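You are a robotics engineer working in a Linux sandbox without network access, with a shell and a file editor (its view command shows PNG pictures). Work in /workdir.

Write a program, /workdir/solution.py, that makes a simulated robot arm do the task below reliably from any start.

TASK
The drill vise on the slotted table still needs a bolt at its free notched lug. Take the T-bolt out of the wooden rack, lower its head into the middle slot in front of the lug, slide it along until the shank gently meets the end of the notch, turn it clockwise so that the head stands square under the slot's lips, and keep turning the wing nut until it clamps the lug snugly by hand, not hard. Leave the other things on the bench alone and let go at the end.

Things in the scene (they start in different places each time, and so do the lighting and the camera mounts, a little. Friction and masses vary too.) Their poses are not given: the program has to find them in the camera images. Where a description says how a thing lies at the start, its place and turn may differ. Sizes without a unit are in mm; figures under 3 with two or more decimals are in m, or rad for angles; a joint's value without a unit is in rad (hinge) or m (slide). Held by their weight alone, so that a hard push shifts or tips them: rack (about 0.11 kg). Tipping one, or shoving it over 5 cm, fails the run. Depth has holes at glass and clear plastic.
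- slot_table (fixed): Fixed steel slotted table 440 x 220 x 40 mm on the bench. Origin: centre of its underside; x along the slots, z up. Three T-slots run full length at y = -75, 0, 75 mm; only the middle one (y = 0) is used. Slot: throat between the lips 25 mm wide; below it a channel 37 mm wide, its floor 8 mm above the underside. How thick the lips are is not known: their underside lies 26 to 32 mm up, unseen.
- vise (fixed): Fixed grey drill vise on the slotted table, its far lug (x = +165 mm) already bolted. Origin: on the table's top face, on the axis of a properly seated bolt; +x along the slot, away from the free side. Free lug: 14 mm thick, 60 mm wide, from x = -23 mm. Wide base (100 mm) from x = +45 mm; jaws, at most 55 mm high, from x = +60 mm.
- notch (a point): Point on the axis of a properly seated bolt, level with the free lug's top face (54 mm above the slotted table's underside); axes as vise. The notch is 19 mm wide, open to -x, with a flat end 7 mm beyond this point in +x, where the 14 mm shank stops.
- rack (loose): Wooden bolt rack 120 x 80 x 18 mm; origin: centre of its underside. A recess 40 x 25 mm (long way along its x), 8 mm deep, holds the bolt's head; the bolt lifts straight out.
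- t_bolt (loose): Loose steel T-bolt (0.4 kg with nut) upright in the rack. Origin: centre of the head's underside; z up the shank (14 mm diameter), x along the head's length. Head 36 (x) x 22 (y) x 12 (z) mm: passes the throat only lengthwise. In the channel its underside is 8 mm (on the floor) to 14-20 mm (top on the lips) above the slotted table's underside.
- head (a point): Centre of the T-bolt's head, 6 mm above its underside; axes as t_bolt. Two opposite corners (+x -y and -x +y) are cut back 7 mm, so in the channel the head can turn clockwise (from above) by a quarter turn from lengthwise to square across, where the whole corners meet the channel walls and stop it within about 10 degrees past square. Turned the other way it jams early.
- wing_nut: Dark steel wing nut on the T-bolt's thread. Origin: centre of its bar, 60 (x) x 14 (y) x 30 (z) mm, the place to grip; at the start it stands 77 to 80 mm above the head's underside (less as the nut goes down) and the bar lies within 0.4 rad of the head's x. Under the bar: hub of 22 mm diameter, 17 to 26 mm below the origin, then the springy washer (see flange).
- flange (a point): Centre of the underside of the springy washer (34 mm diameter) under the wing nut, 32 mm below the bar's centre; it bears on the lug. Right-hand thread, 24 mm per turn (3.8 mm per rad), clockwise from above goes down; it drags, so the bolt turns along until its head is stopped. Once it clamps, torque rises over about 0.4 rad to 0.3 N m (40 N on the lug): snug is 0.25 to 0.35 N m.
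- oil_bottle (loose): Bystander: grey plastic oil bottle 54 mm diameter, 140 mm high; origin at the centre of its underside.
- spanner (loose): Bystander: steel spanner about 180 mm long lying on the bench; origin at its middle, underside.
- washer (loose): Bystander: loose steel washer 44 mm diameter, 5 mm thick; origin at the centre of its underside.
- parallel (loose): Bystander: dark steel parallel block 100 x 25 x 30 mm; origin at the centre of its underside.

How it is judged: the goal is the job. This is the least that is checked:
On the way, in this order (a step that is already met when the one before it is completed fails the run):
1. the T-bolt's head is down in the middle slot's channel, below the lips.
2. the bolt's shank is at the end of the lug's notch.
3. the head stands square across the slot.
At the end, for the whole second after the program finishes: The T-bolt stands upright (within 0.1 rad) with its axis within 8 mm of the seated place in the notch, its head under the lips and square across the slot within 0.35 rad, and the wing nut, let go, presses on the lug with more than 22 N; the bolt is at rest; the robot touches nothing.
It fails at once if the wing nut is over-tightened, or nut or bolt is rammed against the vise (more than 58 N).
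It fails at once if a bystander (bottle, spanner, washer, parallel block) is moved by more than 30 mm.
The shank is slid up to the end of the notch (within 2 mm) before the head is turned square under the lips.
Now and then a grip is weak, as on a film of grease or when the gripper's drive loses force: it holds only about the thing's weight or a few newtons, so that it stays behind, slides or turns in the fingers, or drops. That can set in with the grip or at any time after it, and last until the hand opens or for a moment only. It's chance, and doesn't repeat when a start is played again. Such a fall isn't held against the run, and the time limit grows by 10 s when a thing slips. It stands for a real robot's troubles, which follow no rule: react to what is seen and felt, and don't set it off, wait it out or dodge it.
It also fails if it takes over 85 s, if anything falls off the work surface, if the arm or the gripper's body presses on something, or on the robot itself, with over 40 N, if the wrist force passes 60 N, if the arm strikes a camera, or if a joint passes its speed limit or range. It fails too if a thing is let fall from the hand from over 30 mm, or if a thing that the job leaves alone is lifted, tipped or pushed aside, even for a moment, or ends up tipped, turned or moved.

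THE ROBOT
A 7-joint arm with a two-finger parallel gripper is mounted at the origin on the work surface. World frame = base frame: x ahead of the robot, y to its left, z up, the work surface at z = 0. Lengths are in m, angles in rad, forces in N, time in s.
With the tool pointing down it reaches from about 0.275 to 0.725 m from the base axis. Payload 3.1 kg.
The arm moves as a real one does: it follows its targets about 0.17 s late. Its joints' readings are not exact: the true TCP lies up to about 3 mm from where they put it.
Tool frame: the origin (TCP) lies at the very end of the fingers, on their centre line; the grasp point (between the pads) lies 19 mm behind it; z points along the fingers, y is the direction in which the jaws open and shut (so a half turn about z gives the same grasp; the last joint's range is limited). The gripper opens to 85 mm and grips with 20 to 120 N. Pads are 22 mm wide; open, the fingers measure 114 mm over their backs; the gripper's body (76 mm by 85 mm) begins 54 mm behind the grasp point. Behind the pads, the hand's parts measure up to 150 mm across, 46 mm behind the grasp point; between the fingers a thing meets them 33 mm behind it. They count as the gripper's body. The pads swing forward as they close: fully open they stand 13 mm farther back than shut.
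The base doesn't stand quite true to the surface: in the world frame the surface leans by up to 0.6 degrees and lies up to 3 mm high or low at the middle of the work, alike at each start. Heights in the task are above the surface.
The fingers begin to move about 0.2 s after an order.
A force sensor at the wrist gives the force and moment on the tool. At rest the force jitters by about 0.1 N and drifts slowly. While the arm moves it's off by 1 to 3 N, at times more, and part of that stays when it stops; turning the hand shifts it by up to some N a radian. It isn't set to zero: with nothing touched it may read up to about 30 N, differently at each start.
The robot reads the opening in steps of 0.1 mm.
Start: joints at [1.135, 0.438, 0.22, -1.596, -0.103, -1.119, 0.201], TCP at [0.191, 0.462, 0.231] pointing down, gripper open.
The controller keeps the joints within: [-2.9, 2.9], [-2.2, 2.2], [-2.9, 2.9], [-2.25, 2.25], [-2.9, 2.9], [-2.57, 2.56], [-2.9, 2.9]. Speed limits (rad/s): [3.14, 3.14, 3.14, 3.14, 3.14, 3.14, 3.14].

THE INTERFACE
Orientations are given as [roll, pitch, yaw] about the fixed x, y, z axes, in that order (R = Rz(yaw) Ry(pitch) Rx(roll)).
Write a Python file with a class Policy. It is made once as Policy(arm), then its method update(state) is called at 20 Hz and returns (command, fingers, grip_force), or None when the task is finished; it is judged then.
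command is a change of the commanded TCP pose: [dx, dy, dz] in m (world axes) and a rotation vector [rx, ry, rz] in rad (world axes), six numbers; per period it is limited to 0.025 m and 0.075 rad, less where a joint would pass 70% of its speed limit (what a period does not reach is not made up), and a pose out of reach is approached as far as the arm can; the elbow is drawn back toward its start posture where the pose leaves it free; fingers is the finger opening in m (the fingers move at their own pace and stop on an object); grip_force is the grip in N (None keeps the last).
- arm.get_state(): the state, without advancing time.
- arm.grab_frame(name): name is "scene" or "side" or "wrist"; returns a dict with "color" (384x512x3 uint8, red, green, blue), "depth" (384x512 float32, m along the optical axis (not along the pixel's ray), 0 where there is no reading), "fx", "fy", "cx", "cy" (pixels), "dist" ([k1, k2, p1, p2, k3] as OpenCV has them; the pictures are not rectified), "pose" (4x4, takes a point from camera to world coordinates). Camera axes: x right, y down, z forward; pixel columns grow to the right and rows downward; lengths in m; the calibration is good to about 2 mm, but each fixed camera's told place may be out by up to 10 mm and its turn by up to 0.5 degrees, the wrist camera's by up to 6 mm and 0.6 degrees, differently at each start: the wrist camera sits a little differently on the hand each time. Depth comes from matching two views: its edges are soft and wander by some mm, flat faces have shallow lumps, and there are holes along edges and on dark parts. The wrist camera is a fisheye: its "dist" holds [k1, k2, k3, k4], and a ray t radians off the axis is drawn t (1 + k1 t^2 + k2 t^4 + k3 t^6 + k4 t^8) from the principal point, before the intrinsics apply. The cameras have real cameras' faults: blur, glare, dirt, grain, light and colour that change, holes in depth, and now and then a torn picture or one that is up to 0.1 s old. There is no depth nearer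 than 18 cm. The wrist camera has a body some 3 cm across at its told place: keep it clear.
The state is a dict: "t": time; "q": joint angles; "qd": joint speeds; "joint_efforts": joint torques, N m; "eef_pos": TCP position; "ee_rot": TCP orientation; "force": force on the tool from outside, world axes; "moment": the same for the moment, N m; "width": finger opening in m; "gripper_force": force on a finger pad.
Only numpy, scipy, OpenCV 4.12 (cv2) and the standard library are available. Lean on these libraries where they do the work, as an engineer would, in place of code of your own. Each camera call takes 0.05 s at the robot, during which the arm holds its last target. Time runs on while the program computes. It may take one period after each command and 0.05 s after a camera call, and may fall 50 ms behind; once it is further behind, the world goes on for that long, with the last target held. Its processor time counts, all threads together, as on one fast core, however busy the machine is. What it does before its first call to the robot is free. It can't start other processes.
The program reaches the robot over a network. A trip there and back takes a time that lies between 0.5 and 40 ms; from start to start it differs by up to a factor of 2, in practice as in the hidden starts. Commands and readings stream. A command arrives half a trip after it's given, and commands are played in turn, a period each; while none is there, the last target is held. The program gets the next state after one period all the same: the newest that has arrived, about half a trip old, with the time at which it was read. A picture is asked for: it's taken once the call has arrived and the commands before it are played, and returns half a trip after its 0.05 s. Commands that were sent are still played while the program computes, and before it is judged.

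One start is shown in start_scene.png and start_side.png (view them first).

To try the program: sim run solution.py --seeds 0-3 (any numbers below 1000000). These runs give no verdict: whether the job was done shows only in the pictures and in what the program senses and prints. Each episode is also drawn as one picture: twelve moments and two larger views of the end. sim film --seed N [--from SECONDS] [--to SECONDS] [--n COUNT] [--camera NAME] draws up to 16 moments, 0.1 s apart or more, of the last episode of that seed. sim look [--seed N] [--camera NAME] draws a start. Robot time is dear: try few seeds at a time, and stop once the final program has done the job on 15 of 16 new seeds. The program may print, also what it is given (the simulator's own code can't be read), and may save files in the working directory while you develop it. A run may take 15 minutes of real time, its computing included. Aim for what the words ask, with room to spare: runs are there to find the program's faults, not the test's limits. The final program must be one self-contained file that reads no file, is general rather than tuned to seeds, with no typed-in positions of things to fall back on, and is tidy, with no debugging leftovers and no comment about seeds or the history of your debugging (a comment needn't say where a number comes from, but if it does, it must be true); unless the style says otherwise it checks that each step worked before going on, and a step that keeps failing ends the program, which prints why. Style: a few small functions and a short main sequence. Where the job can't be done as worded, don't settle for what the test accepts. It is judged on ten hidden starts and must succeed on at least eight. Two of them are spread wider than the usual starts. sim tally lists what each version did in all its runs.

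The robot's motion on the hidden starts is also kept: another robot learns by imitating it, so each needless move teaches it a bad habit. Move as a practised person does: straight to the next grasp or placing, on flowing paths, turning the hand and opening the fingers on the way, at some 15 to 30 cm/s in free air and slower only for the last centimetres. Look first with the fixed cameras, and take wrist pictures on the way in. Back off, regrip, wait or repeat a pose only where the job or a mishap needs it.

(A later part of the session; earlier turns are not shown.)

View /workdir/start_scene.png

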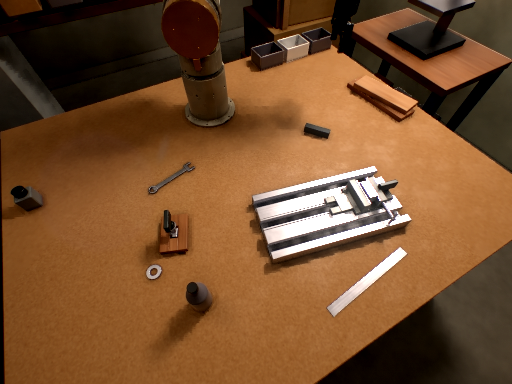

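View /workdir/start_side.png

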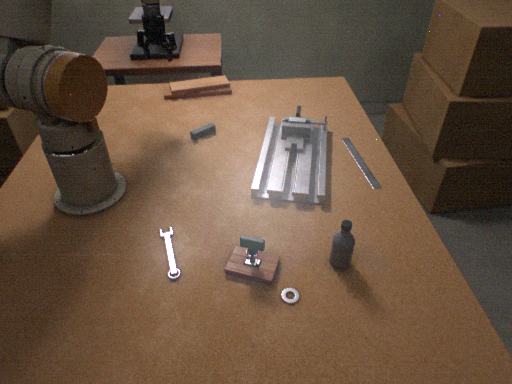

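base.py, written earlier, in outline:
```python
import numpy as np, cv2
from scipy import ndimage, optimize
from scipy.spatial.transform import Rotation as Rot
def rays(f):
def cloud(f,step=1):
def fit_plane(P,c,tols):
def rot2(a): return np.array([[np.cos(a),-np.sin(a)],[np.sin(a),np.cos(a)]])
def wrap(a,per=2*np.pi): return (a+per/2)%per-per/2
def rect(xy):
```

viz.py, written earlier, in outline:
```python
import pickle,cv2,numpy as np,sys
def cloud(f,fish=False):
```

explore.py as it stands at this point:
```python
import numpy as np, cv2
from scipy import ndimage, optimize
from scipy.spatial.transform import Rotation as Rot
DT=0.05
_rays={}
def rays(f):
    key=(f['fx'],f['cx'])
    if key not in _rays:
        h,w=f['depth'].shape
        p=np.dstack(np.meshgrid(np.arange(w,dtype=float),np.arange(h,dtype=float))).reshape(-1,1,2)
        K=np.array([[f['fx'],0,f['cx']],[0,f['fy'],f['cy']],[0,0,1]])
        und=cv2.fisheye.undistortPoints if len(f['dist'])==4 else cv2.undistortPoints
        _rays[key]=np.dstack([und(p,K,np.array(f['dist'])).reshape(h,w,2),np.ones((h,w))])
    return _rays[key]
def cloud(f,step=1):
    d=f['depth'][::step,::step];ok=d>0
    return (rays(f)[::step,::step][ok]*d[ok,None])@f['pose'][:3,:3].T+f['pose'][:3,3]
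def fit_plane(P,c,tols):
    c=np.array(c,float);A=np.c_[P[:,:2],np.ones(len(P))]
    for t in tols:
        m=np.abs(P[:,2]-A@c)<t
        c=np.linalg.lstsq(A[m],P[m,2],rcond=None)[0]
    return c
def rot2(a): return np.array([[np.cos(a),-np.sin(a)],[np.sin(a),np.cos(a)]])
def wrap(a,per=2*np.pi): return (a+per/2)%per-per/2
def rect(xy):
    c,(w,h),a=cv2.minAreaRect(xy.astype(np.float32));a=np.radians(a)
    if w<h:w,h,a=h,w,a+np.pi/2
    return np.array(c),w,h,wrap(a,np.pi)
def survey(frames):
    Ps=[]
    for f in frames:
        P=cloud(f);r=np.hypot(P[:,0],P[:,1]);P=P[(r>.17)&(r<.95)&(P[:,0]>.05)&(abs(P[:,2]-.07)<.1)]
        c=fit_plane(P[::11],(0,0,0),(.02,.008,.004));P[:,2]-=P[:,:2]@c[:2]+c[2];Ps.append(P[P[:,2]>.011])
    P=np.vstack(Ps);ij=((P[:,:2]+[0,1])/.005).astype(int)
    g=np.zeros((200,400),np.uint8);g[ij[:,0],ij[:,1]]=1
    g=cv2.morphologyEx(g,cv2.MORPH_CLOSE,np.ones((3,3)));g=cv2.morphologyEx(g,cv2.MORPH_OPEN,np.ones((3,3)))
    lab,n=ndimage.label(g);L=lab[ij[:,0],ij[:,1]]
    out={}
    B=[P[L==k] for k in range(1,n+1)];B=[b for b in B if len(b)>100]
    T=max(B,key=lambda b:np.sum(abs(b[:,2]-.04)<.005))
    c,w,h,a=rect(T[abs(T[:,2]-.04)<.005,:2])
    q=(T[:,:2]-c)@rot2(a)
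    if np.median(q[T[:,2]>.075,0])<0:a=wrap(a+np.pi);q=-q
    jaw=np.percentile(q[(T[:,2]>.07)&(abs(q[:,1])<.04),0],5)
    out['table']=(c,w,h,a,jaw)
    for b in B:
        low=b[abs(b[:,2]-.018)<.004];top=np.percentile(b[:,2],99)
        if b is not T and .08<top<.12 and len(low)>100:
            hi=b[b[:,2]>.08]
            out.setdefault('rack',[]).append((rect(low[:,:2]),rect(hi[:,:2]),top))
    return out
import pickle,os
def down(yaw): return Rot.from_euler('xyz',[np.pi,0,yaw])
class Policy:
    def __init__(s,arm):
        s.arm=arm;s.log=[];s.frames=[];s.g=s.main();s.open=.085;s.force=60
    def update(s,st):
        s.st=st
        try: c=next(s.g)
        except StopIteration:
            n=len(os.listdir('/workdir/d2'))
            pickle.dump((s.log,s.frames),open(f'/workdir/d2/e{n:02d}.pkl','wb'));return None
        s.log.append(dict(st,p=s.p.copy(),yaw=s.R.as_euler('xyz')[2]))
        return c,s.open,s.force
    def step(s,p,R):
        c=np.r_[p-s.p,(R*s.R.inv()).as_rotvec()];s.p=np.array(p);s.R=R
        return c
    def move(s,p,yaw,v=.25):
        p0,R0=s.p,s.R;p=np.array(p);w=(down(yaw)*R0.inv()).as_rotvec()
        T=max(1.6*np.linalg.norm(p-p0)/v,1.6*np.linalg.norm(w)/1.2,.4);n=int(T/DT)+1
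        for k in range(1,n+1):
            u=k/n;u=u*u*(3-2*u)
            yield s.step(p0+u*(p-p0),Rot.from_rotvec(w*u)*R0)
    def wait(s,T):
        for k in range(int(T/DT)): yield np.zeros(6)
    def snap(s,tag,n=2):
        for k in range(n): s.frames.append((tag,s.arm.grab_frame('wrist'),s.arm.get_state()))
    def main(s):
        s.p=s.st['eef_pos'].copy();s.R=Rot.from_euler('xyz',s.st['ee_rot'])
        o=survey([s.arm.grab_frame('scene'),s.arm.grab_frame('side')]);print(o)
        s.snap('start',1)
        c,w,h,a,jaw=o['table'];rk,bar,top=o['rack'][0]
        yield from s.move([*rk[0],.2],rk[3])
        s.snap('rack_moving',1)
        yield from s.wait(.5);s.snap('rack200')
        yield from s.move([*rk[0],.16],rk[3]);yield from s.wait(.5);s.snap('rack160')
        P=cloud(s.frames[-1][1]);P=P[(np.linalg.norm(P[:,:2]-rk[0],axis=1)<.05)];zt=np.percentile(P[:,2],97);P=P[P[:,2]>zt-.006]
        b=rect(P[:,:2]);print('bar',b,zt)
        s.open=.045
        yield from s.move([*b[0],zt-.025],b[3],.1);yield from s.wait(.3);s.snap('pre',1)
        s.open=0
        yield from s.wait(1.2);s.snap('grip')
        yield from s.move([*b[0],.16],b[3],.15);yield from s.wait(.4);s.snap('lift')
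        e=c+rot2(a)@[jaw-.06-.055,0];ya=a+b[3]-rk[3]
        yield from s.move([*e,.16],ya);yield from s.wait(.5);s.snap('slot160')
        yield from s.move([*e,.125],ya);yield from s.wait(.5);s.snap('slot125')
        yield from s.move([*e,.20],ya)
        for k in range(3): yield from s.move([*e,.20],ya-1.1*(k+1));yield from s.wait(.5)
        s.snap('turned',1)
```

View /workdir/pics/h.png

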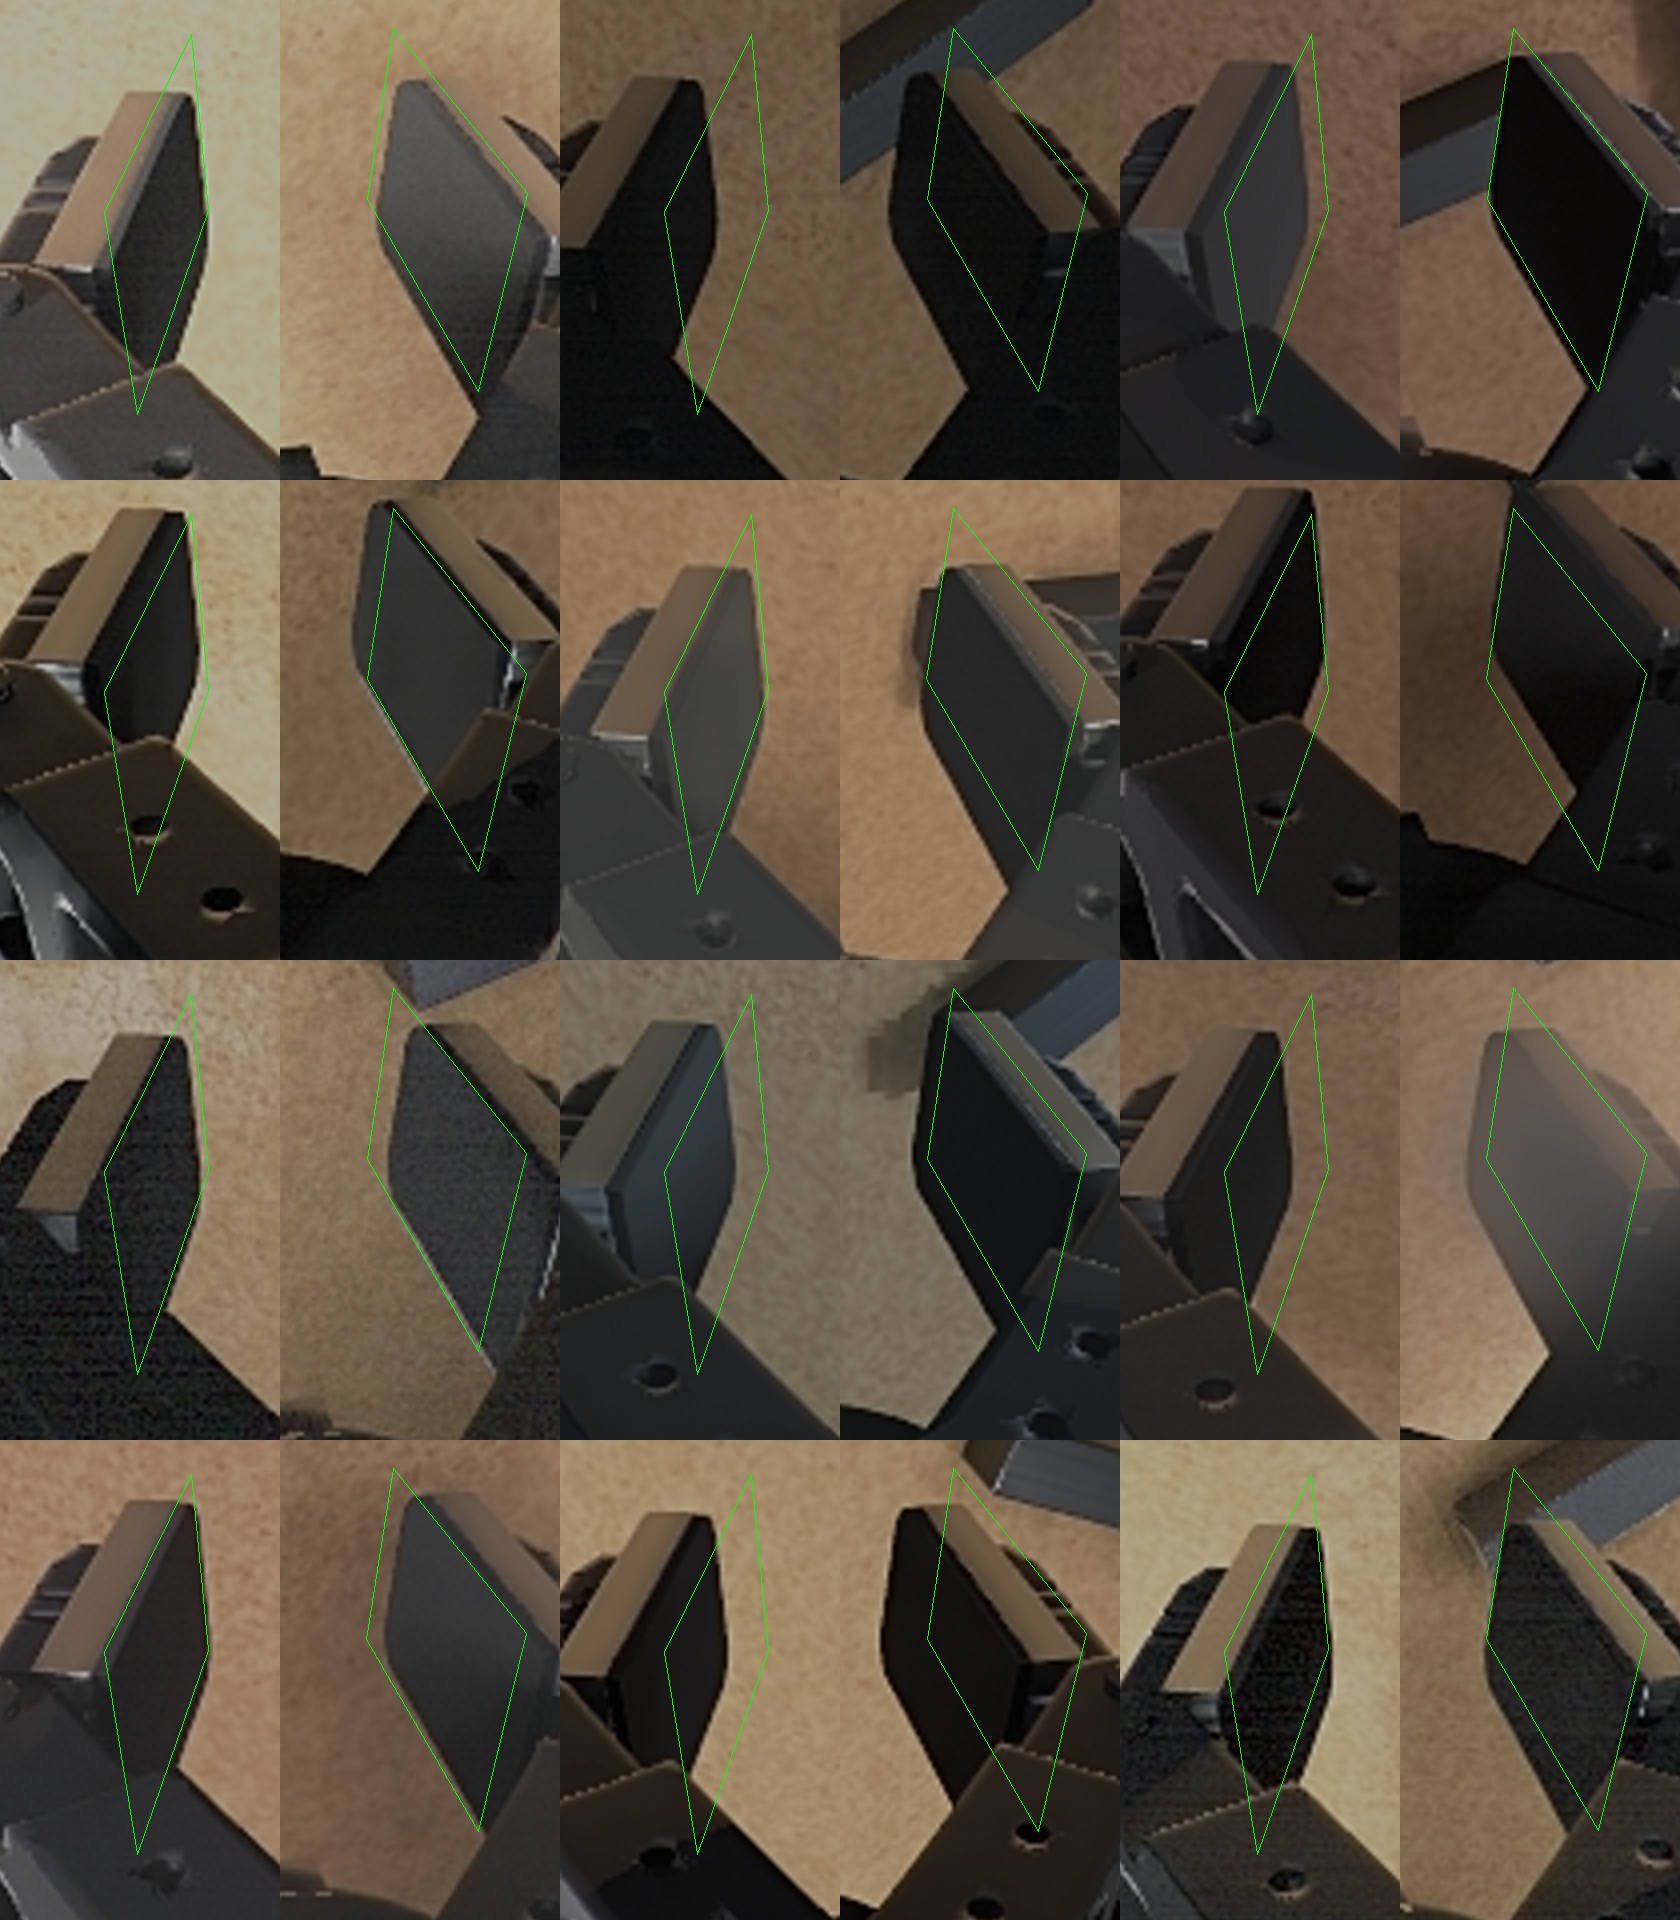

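```bash
cd /workdir; python3 - <<'E'
s=open('explore.py').read()
s=s[:s.index("        yield from s.move([*rk[0],.2],rk[3])")].replace('d2','d3')
s+='''        s.frames.append(('survey',o,None))
        y=bar[3]
        yield from s.move([*bar[0],.175],y,.35);yield from s.wait(.5);s.snap('r0',3)
        yield from s.move([*bar[0],.175],y-np.pi*np.sign(y+.3));yield from s.wait(.5);s.snap('r1',3)
        e=c+rot2(a)@[jaw-.06-.055,0]
        yield from s.move([*e,.15],a+.3,.35);yield from s.wait(.5);s.snap('s0',3)
        e=c+rot2(a)@[jaw-.06-.03,0]
        yield from s.move([*e,.16],a+.3-np.pi);yield from s.wait(.5);s.snap('s1',3)
'''
open('explore2.py','w').write(s)
E
mkdir -p d3; sim run explore2.py --seeds 4-9 | grep -E "^seed.*ran|peaks|rror"
cat > fine.py <<'E'
from base import *
from scipy.special import expit
def tool(st):
    T=np.eye(4);T[:3,:3]=Rot.from_euler('xyz',st['ee_rot']).as_matrix();T[:3,3]=st['eef_pos'];return T
def project(f,C):
    r=np.hypot(C[...,0],C[...,1]);t=np.arctan2(r,C[...,2])
    s=t*np.polyval([*f['dist'][::-1],1],t*t)/r
    return f['fx']*s*C[...,0]+f['cx'],f['fy']*s*C[...,1]+f['cy']
def calib(frames,X,width,tip=-.0145,back=-.011):
    f=frames[0]
    red=np.mean([np.log(g['color'][...,0]+20.) for g in frames],0).astype(np.float32)
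    e=np.array([(x,0,tip) for x in np.linspace(-.007,.008,12)]+[(back,0,tip-z) for z in np.linspace(.005,.017,12)])
    E=np.vstack([e+[0,s*width/2,0] for s in(1,-1)])
    sg=np.repeat([1,-1],len(e))
    d=np.zeros(3)
    for step,n,blur in((.001,8,1.5),(.0002,6,.8)):
        gx=cv2.Sobel(cv2.GaussianBlur(red,(0,0),blur),-1,1,0)
        G=d+step*(np.mgrid[-n:n+1,-n:n+1,-n:n+1].reshape(3,-1).T)
        u,v=project(f,(E-X[:3,3]-G[:,None])@X[:3,:3])
        s=cv2.remap(gx,u.astype(np.float32),v.astype(np.float32),cv2.INTER_LINEAR)*-sg
        sc=(np.sign(s)*np.sqrt(abs(s))).mean(1);d=G[sc.argmax()]
    return d,sc.max()
def box(q,x0,x1,hw): return np.minimum(np.minimum(q[:,0]-x0,x1-q[:,0]),hw-abs(q[:,1]))
def bar_shape(q): return box(q,-.03,.03,.007)
def rack_shape(q): return box(q,-.06,.06,.04)
def lug_shape(q): return np.maximum(np.minimum(box(q,-.023,1,.03),-box(q,-1,.007,.0095)),box(q,.045,1,.05))
def top_shape(q):
    y=abs(q[:,1]);return np.maximum(np.minimum(np.minimum(y,abs(y-.075))-.0125,.11-y),lug_shape(q))
def fit(P,layers,pose,blurs=(.004,.0015,.0007)):
    pose=np.r_[pose,0]
    for b in blurs:
        loc=lambda Q,p:(Q[:,:2]-p[:2])@rot2(p[2])
        S=[]
        for shape,z in layers:
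            Q=P[abs(shape(loc(P,pose)))<4*b+.001];Q=Q[::1+len(Q)//2500];S.append((shape,Q,Q[:,2]>z))
        res=lambda p:np.concatenate([expit((sh(loc(Q,p))+p[3])/b)-o for sh,Q,o in S])
        r=optimize.least_squares(res,pose,x_scale=[1,1,30,1],xtol=1e-4,ftol=1e-4,max_nfev=12);pose=r.x
    return pose,np.mean(abs(r.fun)>.5)
def wcloud(f,T,d):
    g=dict(f);g['pose']=f['pose'].copy();g['pose'][:3,3]+=T[:3,:3]@d
    return cloud(g)
def see_bolt(P,c):
    P=P[np.linalg.norm(P[:,:2]-c,axis=1)<.12]
    pl=fit_plane(P[::7],(0,0,0),(.012,.004,.002));P=P-np.outer(P[:,:2]@pl[:2]+pl[2],[0,0,1]);z0=pl@[*c,1]
    near=P[np.linalg.norm(P[:,:2]-c,axis=1)<.05];hi=near[(near[:,2]>.09)&(near[:,2]<.115)];top=np.percentile(hi[:,2],70)
    b=rect(hi[hi[:,2]>top-.002,:2])
    bar,e1=fit(near,[(bar_shape,top-.005)],[*b[0],b[3]],(.0015,.0007))
    rack,e2=fit(P,[(rack_shape,.012)],bar[:3],(.008,.003,.001))
    return bar,top,z0,rack,e1,e2
def see_slot(P,pose):
    q=(P[:,:2]-pose[:2])@rot2(pose[2]);P=P[(box(q,-.12,.05,.13)>0)&(P[:,2]<.068)]
    pl=fit_plane(P[::7],(0,0,.04),(.008,.004,.002,.001));P=P-np.outer(P[:,:2]@pl[:2]+pl[2]-.04,[0,0,1])
    p,e=fit(P,[(top_shape,.034),(lug_shape,.049)],pose,(.006,.002,.0008))
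    return p,pl@[*p[:2],1],e,pl
if __name__=='__main__':
    import pickle,time,glob
    np.set_printoptions(precision=2,suppress=True,legacy='1.25',linewidth=170)
    for fn in sorted(glob.glob('d3/*')):
        log,fr=pickle.load(open(fn,'rb'));o=fr[1][1];del fr[1]
        X=np.linalg.inv(tool(fr[0][2]))@fr[0][1]['pose']
        print(fn)
        for k in(0,1,4,7):t=time.time();d,s=calib([fr[k][1]],X,.0854);print(d*1e3,round(s,2),end=' ')
        d,s=calib([fr[k][1] for k in(0,1,2)],X,.0854);print(d*1e3,time.time()-t)
        c,w,h,a,jaw=o['table'];R={}
        for tag,f,st in fr[1:]:
            T=f['pose']@np.linalg.inv(X);P=wcloud(f,T,d);t=time.time()
            if tag[0]=='r':
                bar,top,z0,rack,e1,e2=see_bolt(P,o['rack'][0][1][0]);print(tag,bar*1e3,rack*1e3,np.r_[top,z0]*1e3,np.r_[e1,e2,time.time()-t]);R.setdefault(tag,[]).append((bar,rack,st))
            else:
                p,z,e,pl=see_slot(P,np.r_[c+rot2(a)@[jaw-.06,0],a]);print(tag,p*1e3,np.r_[z,pl[:2]]*1e3,np.r_[e,time.time()-t]);R.setdefault(tag,[]).append((p,p,st))
        for k in 'rs':
            y=R[k+'0'][0][2]['ee_rot'][2]
            print('  ==',k,[(np.mean([r[j][:2] for r in R[k+'0']],0)-np.mean([r[j][:2] for r in R[k+'1']],0))@rot2(y)*500 for j in(0,1)])
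E
python3 fine.py
```

```text
  peaks (forces smoothed over 0.04 s; joint_speed as a share of its limit): {'wrist_N': 52.59, 'joint_speed': 0.68}
seed 5: ran (17.61 s)
  peaks (forces smoothed over 0.04 s; joint_speed as a share of its limit): {'wrist_N': 1.2, 'joint_speed': 0.58}
  peaks (forces smoothed over 0.04 s; joint_speed as a share of its limit): {'wrist_N': 46.01, 'joint_speed': 0.7}
seed 7: ran (17.61 s)
  peaks (forces smoothed over 0.04 s; joint_speed as a share of its limit): {'wrist_N': 1.32, 'joint_speed': 0.7}
seed 8: ran (18.71 s)
  peaks (forces smoothed over 0.04 s; joint_speed as a share of its limit): {'wrist_N': 1.59, 'joint_speed': 0.7}
seed 9: ran (18.2 s, 0.05 s of it while the program computed)
  peaks (forces smoothed over 0.04 s; joint_speed as a share of its limit): {'wrist_N': 3.64, 'joint_speed': 0.69}
d3/e00.pkl
[-4.   0.2 -3.4] 1.64 [-3.8  0.2 -3.8] 1.66 [-3.6  0.2 -3.8] 1.58 [-3.6  0.2 -4. ] 1.75 [-3.8  0.2 -3.8] 0.07860469818115234
r0 [ 373.41 -232.14  -17.22   -1.34] [ 373.05 -232.53  -95.33    0.4 ] [103.49   4.42] [0.13 0.06 0.05]
r0 [ 374.07 -232.19  -25.62   -1.36] [ 373.   -232.43  -97.78    0.37] [103.43   4.39] [0.12 0.04 0.11]
r0 [ 373.08 -232.38  -20.03   -1.39] [ 372.69 -232.7   -97.14    0.4 ] [103.45   4.4 ] [0.14 0.05 0.05]
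r1 [ 375.91 -231.86   -2.05   -1.33] [ 375.39 -231.62 -108.4     0.3 ] [103.36   4.26] [0.13 0.06 0.05]
r1 [ 374.58 -231.81   -7.32   -1.28] [ 375.08 -231.5  -108.71    0.26] [103.49   4.24] [0.12 0.05 0.08]
r1 [ 375.51 -231.66  -11.97   -1.48] [ 375.26 -231.44 -103.      0.37] [103.4    4.24] [0.13 0.03 0.05]
s0 [ 621.69   64.85 1450.15   -0.51] [43.54 -2.82  2.06] [0.21 0.09]
s0 [ 621.58   64.94 1450.61   -0.51] [43.57 -2.67  2.15] [0.2  0.06]
s0 [ 621.58   65.05 1451.29   -0.55] [43.52 -2.39  1.7 ] [0.22 0.08]
s1 [ 620.89   66.06 1449.3    -0.67] [43.7  -2.62  3.15] [0.26 0.06]
s1 [ 621.03   66.34 1449.5    -0.56] [43.73 -2.88  3.93] [0.25 0.08]
s1 [ 620.99   66.13 1452.52   -0.7 ] [43.73 -2.63  4.2 ] [0.26 0.06]
  == r [array([-0.89, -0.27]), array([-1.14, -0.57])]
  == s [array([-0.66, -0.2 ]), array([-0.66, -0.2 ])]
d3/e01.pkl
[0.2 3.2 0.8] 1.62 [0.6 3.2 0.2] 1.69 [0.6 3.2 0. ] 1.65 [0.6 3.2 0. ] 1.83 [0.4 3.2 0.4] 0.20578503608703613
r0 [ 376.71 -241.44 -876.32   -1.37] [ 376.06 -240.51 -482.5     0.26] [101.9    3.18] [0.12 0.06 0.08]
r0 [ 376.99 -241.55 -886.27   -1.19] [ 375.8  -240.71 -482.25    0.26] [101.88   3.14] [0.1  0.07 0.07]
r0 [ 376.84 -241.45 -892.81   -1.4 ] [ 375.95 -240.59 -482.18    0.18] [101.9    3.15] [0.1  0.06 0.09]
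r1 [ 378.53 -243.93 -872.18   -1.33] [ 378.88 -245.05 -484.62    0.5 ] [101.86   3.21] [0.15 0.06 0.09]
r1 [ 378.46 -243.66 -875.47   -1.35] [ 378.83 -244.75 -484.31    0.32] [101.94   3.21] [0.17 0.05 0.09]
r1 [ 378.17 -243.71 -876.02   -1.18] [ 378.78 -245.09 -486.54    0.2 ] [101.97   3.2 ] [0.17 0.06 0.06]
s0 [ 511.28  181.38 1434.55   -0.69] [42.86  0.04 -3.89] [0.23 0.07]
s0 [ 511.23  181.54 1434.42   -0.57] [42.89 -0.08 -3.8 ] [0.22 0.07]
s0 [ 511.34  181.5  1430.25   -0.47] [42.83 -0.2  -4.11] [0.22 0.07]
s1 [ 509.03  183.04 1428.24   -0.75] [42.21 -8.98  7.66] [0.24 0.07]
s1 [ 509.06  183.14 1429.94   -0.79] [42.23 -9.08  7.81] [0.23 0.08]
s1 [ 508.94  182.87 1429.65   -0.66] [42.28 -8.62  9.02] [0.23 0.12]
  == r [array([-1.38,  0.02]), array([-2.62,  0.06])]
  == s [array([-0.93, -1.01]), array([-0.93, -1.01])]
d3/e02.pkl
[1.6 3.8 0.6] 1.25 [ 2.   3.8 -0.2] 1.11 [ 2.   3.8 -0.2] 1.3 [ 2.   3.8 -0.2] 1.27 [1.8 3.8 0.2] 0.07726716995239258
r0 [ 473.59 -419.86  -89.11   -1.57] [ 471.99 -420.51 -293.75    0.23] [103.96   3.5 ] [0.15 0.06 0.05]
r0 [ 472.86 -419.91 -112.8    -1.46] [ 472.06 -420.17 -293.18    0.44] [103.9    3.51] [0.15 0.05 0.09]
r0 [ 473.47 -420.02 -101.98   -1.57] [ 472.34 -420.38 -295.7     0.02] [103.89   3.5 ] [0.14 0.05 0.05]
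r1 [ 473.36 -418.63 -123.13   -1.44] [ 474.14 -418.   -301.22    0.34] [103.99   2.7 ] [0.16 0.06 0.07]
r1 [ 472.91 -418.54 -126.22   -1.28] [ 474.27 -417.99 -294.89    0.5 ] [104.02   2.65] [0.15 0.06 0.05]
r1 [ 473.74 -418.63 -121.36   -1.21] [ 473.9  -417.95 -297.41    0.25] [103.97   2.7 ] [0.14 0.05 0.05]
s0 [ 523.21   47.63 1722.79   -0.56] [43.28  3.95  1.3 ] [0.22 0.06]
s0 [ 523.19   47.26 1721.68   -0.61] [43.27  3.26  1.15] [0.21 0.07]
s0 [ 523.1    47.44 1725.26   -0.58] [43.29  3.32  1.36] [0.22 0.06]
s1 [ 519.43   48.39 1726.35   -0.54] [ 42.28 -11.75   4.62] [0.26 0.08]
s1 [ 519.33   48.43 1730.26   -0.47] [ 42.27 -11.25   4.01] [0.25 0.06]
s1 [ 519.55   48.17 1727.26   -0.52] [ 42.24 -11.74   4.13] [0.25 0.06]
  == r [array([ 0.02, -0.66]), array([-0.92, -1.24])]
  == s [array([-1.22, -1.48]), array([-1.22, -1.48])]
d3/e03.pkl
[ 0.2 -0.6  1. ] 1.45 [ 0.6 -0.6  0.4] 1.46 [ 0.4 -0.6  0.6] 1.42 [ 0.6 -0.6  0.4] 1.53 [ 0.4 -0.6  0.4] 0.08654117584228516
r0 [ 368.85 -354.09 -309.73   -1.23] [ 368.66 -354.34 -456.96    0.21] [103.33   5.07] [0.13 0.04 0.08]
r0 [ 369.09 -354.12 -311.16   -1.16] [ 368.75 -354.24 -456.98    0.07] [103.44   5.06] [0.14 0.05 0.04]
r0 [ 369.2  -354.05 -317.93   -1.34] [ 368.98 -354.56 -454.06    0.27] [103.45   5.07] [0.13 0.05 0.05]
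r1 [ 368.2  -353.14 -312.28   -1.56] [ 368.12 -353.19 -457.97    0.36] [103.42   4.92] [0.13 0.05 0.04]
r1 [ 368.17 -353.11 -298.85   -1.54] [ 368.45 -353.   -454.35    0.27] [103.36   4.94] [0.14 0.05 0.04]
r1 [ 368.1  -352.88 -326.     -1.5 ] [ 368.28 -353.22 -459.04    0.25] [103.32   4.95] [0.12 0.05 0.07]
s0 [ 650.85  -20.03 1723.25   -0.48] [44.08 -2.39  7.97] [0.21 0.1 ]
s0 [ 650.93  -19.99 1724.89   -0.43] [44.09 -3.21  7.82] [0.22 0.06]
s0 [ 650.92  -19.93 1723.42   -0.49] [44.06 -2.57  7.68] [0.22 0.05]
s1 [ 649.71  -19.44 1741.83    0.41] [42.68 -7.99 -3.18] [0.35 0.06]
s1 [ 649.78  -19.45 1747.14    0.39] [42.67 -8.49 -3.4 ] [0.35 0.06]
s1 [ 649.74  -19.45 1745.83    0.24] [42.71 -8.4  -4.2 ] [0.36 0.04]
  == r [array([ 0.59, -0.35]), array([ 0.44, -0.51])]
  == s [array([-0.48, -0.42]), array([-0.48, -0.42])]
```

```bash
cd /workdir; sim tally; ls pics
```

```text
version 1, probe.py: 12 runs, on seeds 0-11; peak wrist force 0 N, highest fall 0 mm, largest shift of a thing to be left alone 0 mm
version 2, explore.py: 4 runs, on seeds 0-3; peak wrist force 21 N, highest fall 0 mm, largest shift of a thing to be left alone 10 mm
version 3, explore2.py: 6 runs, on seeds 4-9; peak wrist force 53 N, highest fall 0 mm, largest shift of a thing to be left alone 0 mm
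The program as it stands hasn't run.
e0.png
e1.png
e2.png
e3.png
film_16_0.png
film_16_1.png
film_16_2.png
film_16_3.png
film_22_4.png
film_22_5.png
film_22_6.png
film_22_7.png
film_22_8.png
film_22_9.png
h.png
look_1.png
m_scene.png
m_side.png
p.png
w.png
```

View /workdir/pics/film_22_4.png

```bash
cd /workdir; python3 - <<'E'
import pickle,numpy as np,glob
np.set_printoptions(precision=2,suppress=True,linewidth=170)
for fn in sorted(glob.glob('d3/*')):
    log,fr=pickle.load(open(fn,'rb'))
    for t,f,s in fr[2::3]:print(t,s['q'],s['eef_pos'],s['ee_rot'])
E
```

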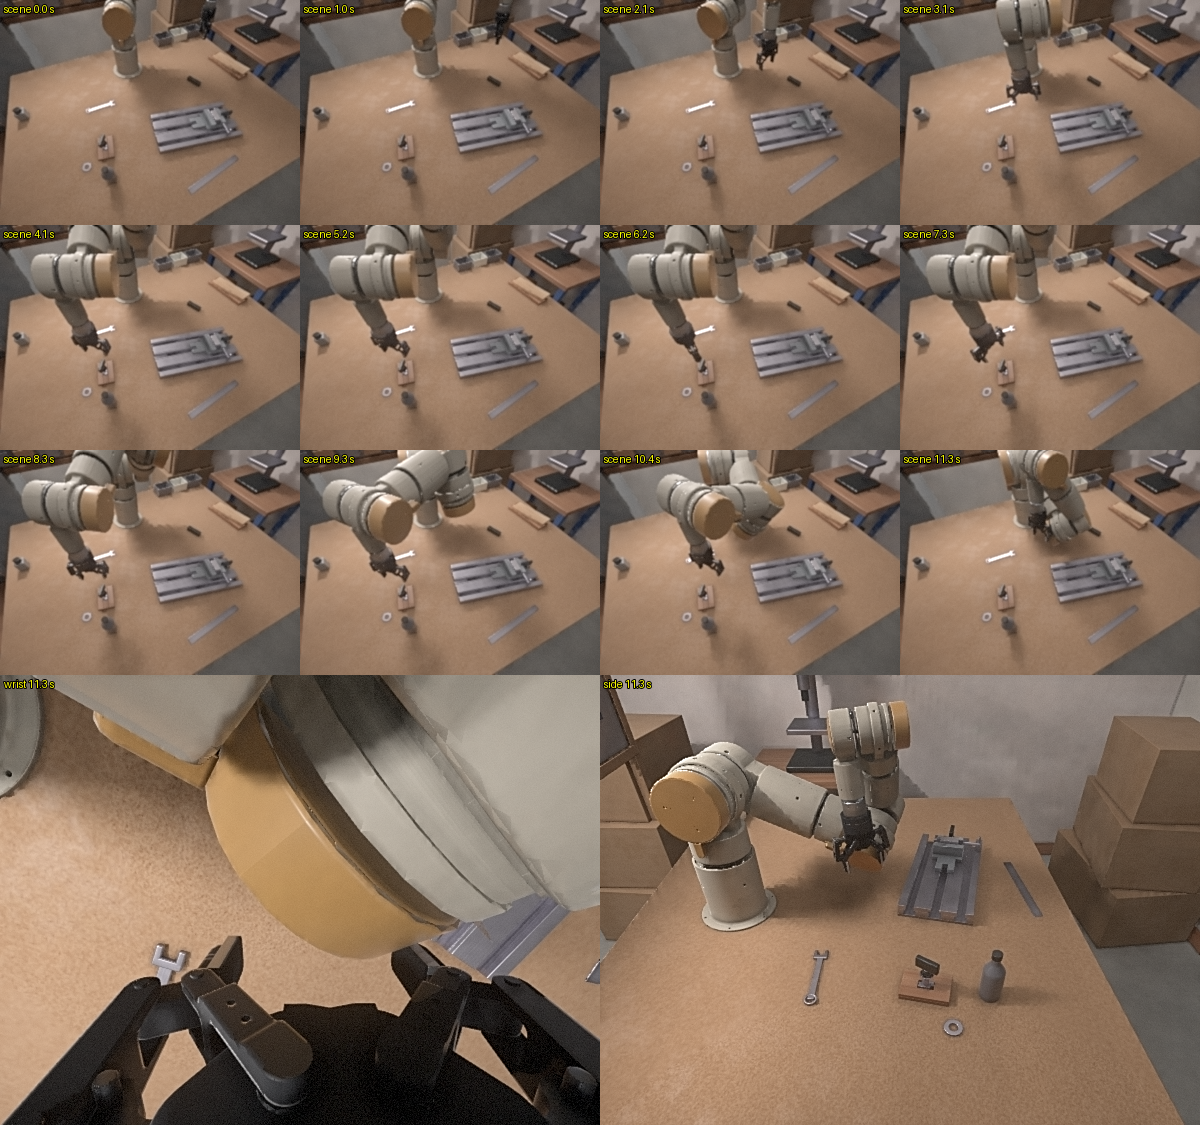

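```text
r0 [-0.32  0.5  -0.15 -1.74  0.09 -0.9  -0.46] [ 0.37 -0.23  0.18] [ 3.14 -0.01 -0.05]
r1 [-1.56  0.28  1.54 -2.24 -0.35 -0.93 -2.9 ] [ 0.38 -0.23  0.18] [ 3.14 -0.01  3.09]
s0 [-0.35  0.71  0.73 -1.44 -0.47 -1.18 -1.31] [0.62 0.   0.15] [-3.14 -0.01  1.76]
s1 [ 0.07  0.82  0.14 -1.13 -0.13 -1.2   1.6 ] [0.62 0.03 0.16] [ 3.14 -0.01 -1.38]
r0 [-0.28  0.52 -0.22 -1.72  0.13 -0.91  0.4 ] [ 0.37 -0.23  0.18] [ 3.14 -0.   -0.96]
r1 [-0.69  0.35  0.32 -1.93 -0.13 -0.89 -2.48] [ 0.37 -0.23  0.18] [ 3.14 -0.01  2.18]
s0 [ 0.16  0.55  0.28 -1.68 -0.17 -0.93 -1.21] [0.5  0.13 0.15] [ 3.14 -0.01  1.72]
s1 [-0.54  1.72  2.7  -2.14 -0.88 -2.57 -2.9 ] [0.47 0.16 0.17] [-3.13 -0.01 -1.5 ]
r0 [-0.73  0.83  0.16 -1.06 -0.12 -1.26 -0.53] [ 0.47 -0.43  0.18] [-3.14 -0.01 -0.05]
r1 [-1.57  1.11  1.86 -1.63 -1.08 -1.81 -2.9 ] [ 0.47 -0.43  0.18] [ 3.14 -0.01  3.09]
s0 [-0.7   0.53  1.09 -1.92 -0.54 -1.03 -1.4 ] [ 0.53 -0.02  0.15] [-3.13 -0.01  2.03]
s1 [-0.77  1.69  2.9  -2.24 -0.44 -2.57 -2.9 ] [0.43 0.06 0.2 ] [-3.13 -0.02 -1.35]
r0 [-0.59  0.6  -0.11 -1.56  0.07 -0.99 -0.38] [ 0.36 -0.34  0.18] [ 3.14 -0.   -0.33]
r1 [-1.55  0.4   1.24 -2.04 -0.45 -1.02 -2.89] [ 0.36 -0.34  0.18] [ 3.14 -0.01  2.81]
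s0 [-0.42  0.79  0.73 -1.27 -0.51 -1.27 -1.69] [ 0.65 -0.07  0.15] [-3.14 -0.01  2.  ]
s1 [-0.83  1.7   2.84 -2.24 -0.52 -2.57 -2.9 ] [0.44 0.03 0.19] [ 3.14 -0.04 -1.47]
```

```bash
cd /workdir; cat > v4.py <<'E'
from fine import *
import pickle
from viz import hcol
np.set_printoptions(precision=2,suppress=True,legacy='1.25',linewidth=170)
ims=[]
for i in range(4):
    log,fr=pickle.load(open(f'd2/e{i:02d}.pkl','rb'))
    X=np.linalg.inv(tool(fr[0][2]))@fr[0][1]['pose'];d,_=calib([fr[k][1] for k in(0,2,4)],X,.0854);print(d*1e3)
    for tag,f,st in fr:
        T=f['pose']@np.linalg.inv(X);P=wcloud(f,T,d)
        if tag[:4]=='rack':
            bar,top,z0,rack,e1,e2=see_bolt(P,st['eef_pos'][:2]);print(tag,bar*1e3,rack*1e3,np.r_[top,z0]*1e3,(T[:3,3]-st['eef_pos'])*1e3);off=bar[2]-rack[2]
        if tag=='pre':print('pre',(st['eef_pos'][:2]-bar[:2])@rot2(bar[2])*1e3)
        if tag[:4]=='slot':
            a=st['ee_rot'][2]-off
            p,z,e,pl=see_slot(P,np.r_[st['eef_pos'][:2]+rot2(a)@[.055,0],a]);print(tag,p*1e3,np.r_[z,pl[:2]]*1e3,e)
            Q=(P-T[:3,3])@T[:3,:3];Q=Q[(np.hypot(Q[:,0],Q[:,1])<.025)&(Q[:,2]<.075)];print('  head',len(Q),np.percentile(Q[:,2],[10,50,70,90])*1e3)
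    tag,f,st=[x for x in fr if x[0]=='slot125'][-1]
    P=wcloud(f,f['pose']@np.linalg.inv(X),d);q=(P[:,:2]-p[:2])@rot2(p[2]);im=np.zeros((900,950,3),np.uint8)
    col=hcol((P[:,2]-z+.04)[:,None],0,.07)[:,0]
    for a,c in zip(q,col): cv2.circle(im,(int(475-a[1]*4000),int(300-a[0]*4000)),1,c.tolist(),-1)
    g=np.dstack(np.meshgrid((300-np.arange(900))/4000,(475-np.arange(950))/4000,indexing='ij')).reshape(-1,2)
    for sh in(top_shape,lug_shape): im[(abs(sh(g))<.00015).reshape(900,950)]=255
    ims.append(im)
cv2.imwrite('pics/h.png',np.vstack([np.hstack(ims[:2]),np.hstack(ims[2:])]))
E
python3 v4.py
```

View /workdir/pics/h.png

```text
[ 3.4 -0.2  0.6]
rack_moving [ 472.52 -199.02 -276.07   -1.34] [ 470.67 -198.93    8.44   -0.03] [101.77   4.35] [-0.47  1.07  0.11]
rack200 [ 472.18 -199.09 -271.73   -1.38] [ 470.73 -198.67   10.74    0.33] [101.68   4.35] [ 0.24 -0.09 -0.34]
rack200 [ 471.9  -198.86 -276.51   -1.18] [ 471.25 -198.75    1.85    0.14] [101.76   4.35] [ 0.14 -0.11 -0.2 ]
rack160 [ 471.66 -199.42 -283.15   -1.2 ] [ 470.49 -199.14   14.86    0.62] [101.78   4.16] [ 0.16 -0.15  0.44]
rack160 [ 471.67 -199.55 -273.14   -1.17] [ 470.84 -199.11    7.6     0.48] [101.8    4.15] [ 0.16 -0.16  0.19]
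pre [-1.64  1.69]
slot160 [ 508.58  175.46 1315.2    -0.54] [ 44.38 -11.53   5.13] 0.19550080342795928
  head 476 [30.51 57.91 59.45 66.18]
slot160 [ 508.62  175.81 1316.42   -0.49] [ 44.4  -11.34   4.9 ] 0.20167386609071275
  head 454 [30.26 58.07 59.42 66.26]
slot125 [ 508.8   175.42 1314.11   -0.32] [ 44.17 -11.74   5.01] 0.19584095063985374
  head 554 [32.42 58.25 60.43 69.25]
slot125 [ 508.86  175.51 1315.58   -0.26] [ 44.2  -11.27   6.08] 0.20268731496242315
  head 561 [32.21 58.22 60.42 68.85]
[0.  1.4 1.4]
rack_moving [ 441.4  -285.11  407.28   -1.59] [ 440.7  -285.12  233.92    0.58] [104.08   2.97] [-0.34  1.06  0.11]
rack200 [ 441.54 -285.04  402.33   -1.64] [ 441.   -284.89  234.47    0.16] [104.03   2.99] [ 0.24 -0.08 -0.28]
rack200 [ 441.88 -284.8   406.24   -1.43] [ 441.11 -285.11  227.98    0.43] [103.99   2.98] [ 0.16 -0.09 -0.2 ]
rack160 [ 441.9  -285.18  396.29   -1.22] [ 440.63 -285.69  236.78    0.68] [104.04   2.94] [ 0.18 -0.12  0.44]
rack160 [ 442.1  -284.97  399.69   -1.19] [ 441.02 -285.53  238.38    0.58] [104.13   2.92] [ 0.19 -0.15  0.24]
pre [2.32 1.13]
slot160 [ 470.08  126.06 1621.45   -0.55] [43.02 -6.95 -1.56] 0.21646713901783532
  head 357 [31.32 58.04 63.3  69.17]
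slot160 [ 470.06  126.22 1618.75   -0.32] [43.01 -6.93 -0.75] 0.2044783464566929
  head 304 [30.78 59.03 63.49 68.67]
slot125 [ 470.37  126.41 1618.09   -0.3 ] [43.   -6.92 -0.9 ] 0.2245279103548454
  head 395 [31.01 60.64 64.71 71.24]
slot125 [ 470.29  126.   1619.03   -0.4 ] [43.   -6.63 -1.58] 0.2461576598909271
  head 425 [31.4  60.56 64.03 70.48]
[ 5.2  0.8 -2. ]
rack_moving [ 458.24 -288.63 -401.1    -1.09] [ 457.58 -289.77  -21.97    0.61] [102.18   2.17] [-0.35  1.02  0.11]
rack200 [ 458.51 -288.8  -405.4    -1.12] [ 457.37 -289.51  -17.91    0.56] [102.28   2.16] [ 0.22 -0.09 -0.36]
rack200 [ 458.3  -288.79 -387.94   -1.05] [ 457.54 -289.78  -13.5     0.59] [102.21   2.17] [ 0.15 -0.11 -0.19]
rack160 [ 458.08 -288.39 -390.36   -1.23] [ 457.54 -289.13  -19.7     0.7 ] [102.2    2.27] [ 0.18 -0.16  0.51]
rack160 [ 458.43 -288.43 -391.29   -1.18] [ 457.36 -289.42  -24.04    0.67] [102.14   2.26] [ 0.13 -0.13  0.1 ]
pre [-4.35  1.66]
slot160 [ 532.91  169.79 1346.98   -0.49] [42.49  1.52  0.37] 0.21252955082742317
  head 457 [29.09 55.42 56.7  64.3 ]
slot160 [ 532.97  170.02 1350.03   -0.33] [42.5   1.56 -0.34] 0.21569560047562425
  head 456 [29.21 55.5  56.89 62.98]
slot125 [ 532.93  170.2  1355.16   -0.19] [42.56  1.66  0.13] 0.1966844044207941
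  head 578 [29.96 55.54 57.37 66.78]
slot125 [ 532.98  170.16 1353.26   -0.2 ] [42.59  1.59  0.37] 0.20024595203935233
  head 555 [30.21 55.89 58.09 68.84]
[ 2.6  5.6 -0.2]
rack_moving [ 375.43 -263.33  634.32   -1.3 ] [ 374.23 -263.79  352.19    0.51] [104.74   2.68] [-0.29  1.1   0.12]
rack200 [ 374.78 -263.72  640.52   -1.29] [ 374.03 -263.98  358.71    0.8 ] [104.78   2.66] [ 0.31 -0.18 -0.15]
rack200 [ 374.55 -263.97  636.22   -1.4 ] [ 374.04 -263.9   359.62    0.87] [104.59   2.71] [ 0.2  -0.15 -0.06]
rack160 [ 375.02 -263.62  641.2    -1.18] [ 374.31 -263.6   350.21    0.57] [104.79   2.71] [ 0.21 -0.17  0.47]
rack160 [ 375.22 -263.55  639.01   -1.07] [ 374.26 -263.78  350.34    0.46] [104.74   2.7 ] [ 0.15 -0.14  0.14]
pre [1.85 5.6 ]
slot160 [ 656.07   85.96 1812.95   -0.68] [41.8  -2.6  -1.86] 0.218190980095742
  head 271 [27.27 55.1  63.27 68.79]
slot160 [ 656.12   86.14 1814.07   -0.61] [41.84 -3.4  -1.31] 0.21635950517546074
  head 276 [27.37 54.06 62.95 69.21]
slot125 [ 656.38   86.77 1813.4    -0.3 ] [41.89 -2.5  -1.95] 0.2235597592433362
  head 345 [28.45 59.59 64.47 70.61]
slot125 [ 656.22   86.58 1817.71   -0.37] [41.98 -2.87 -0.75] 0.21677866897897247
  head 339 [27.9  59.71 64.18 70.89]
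```

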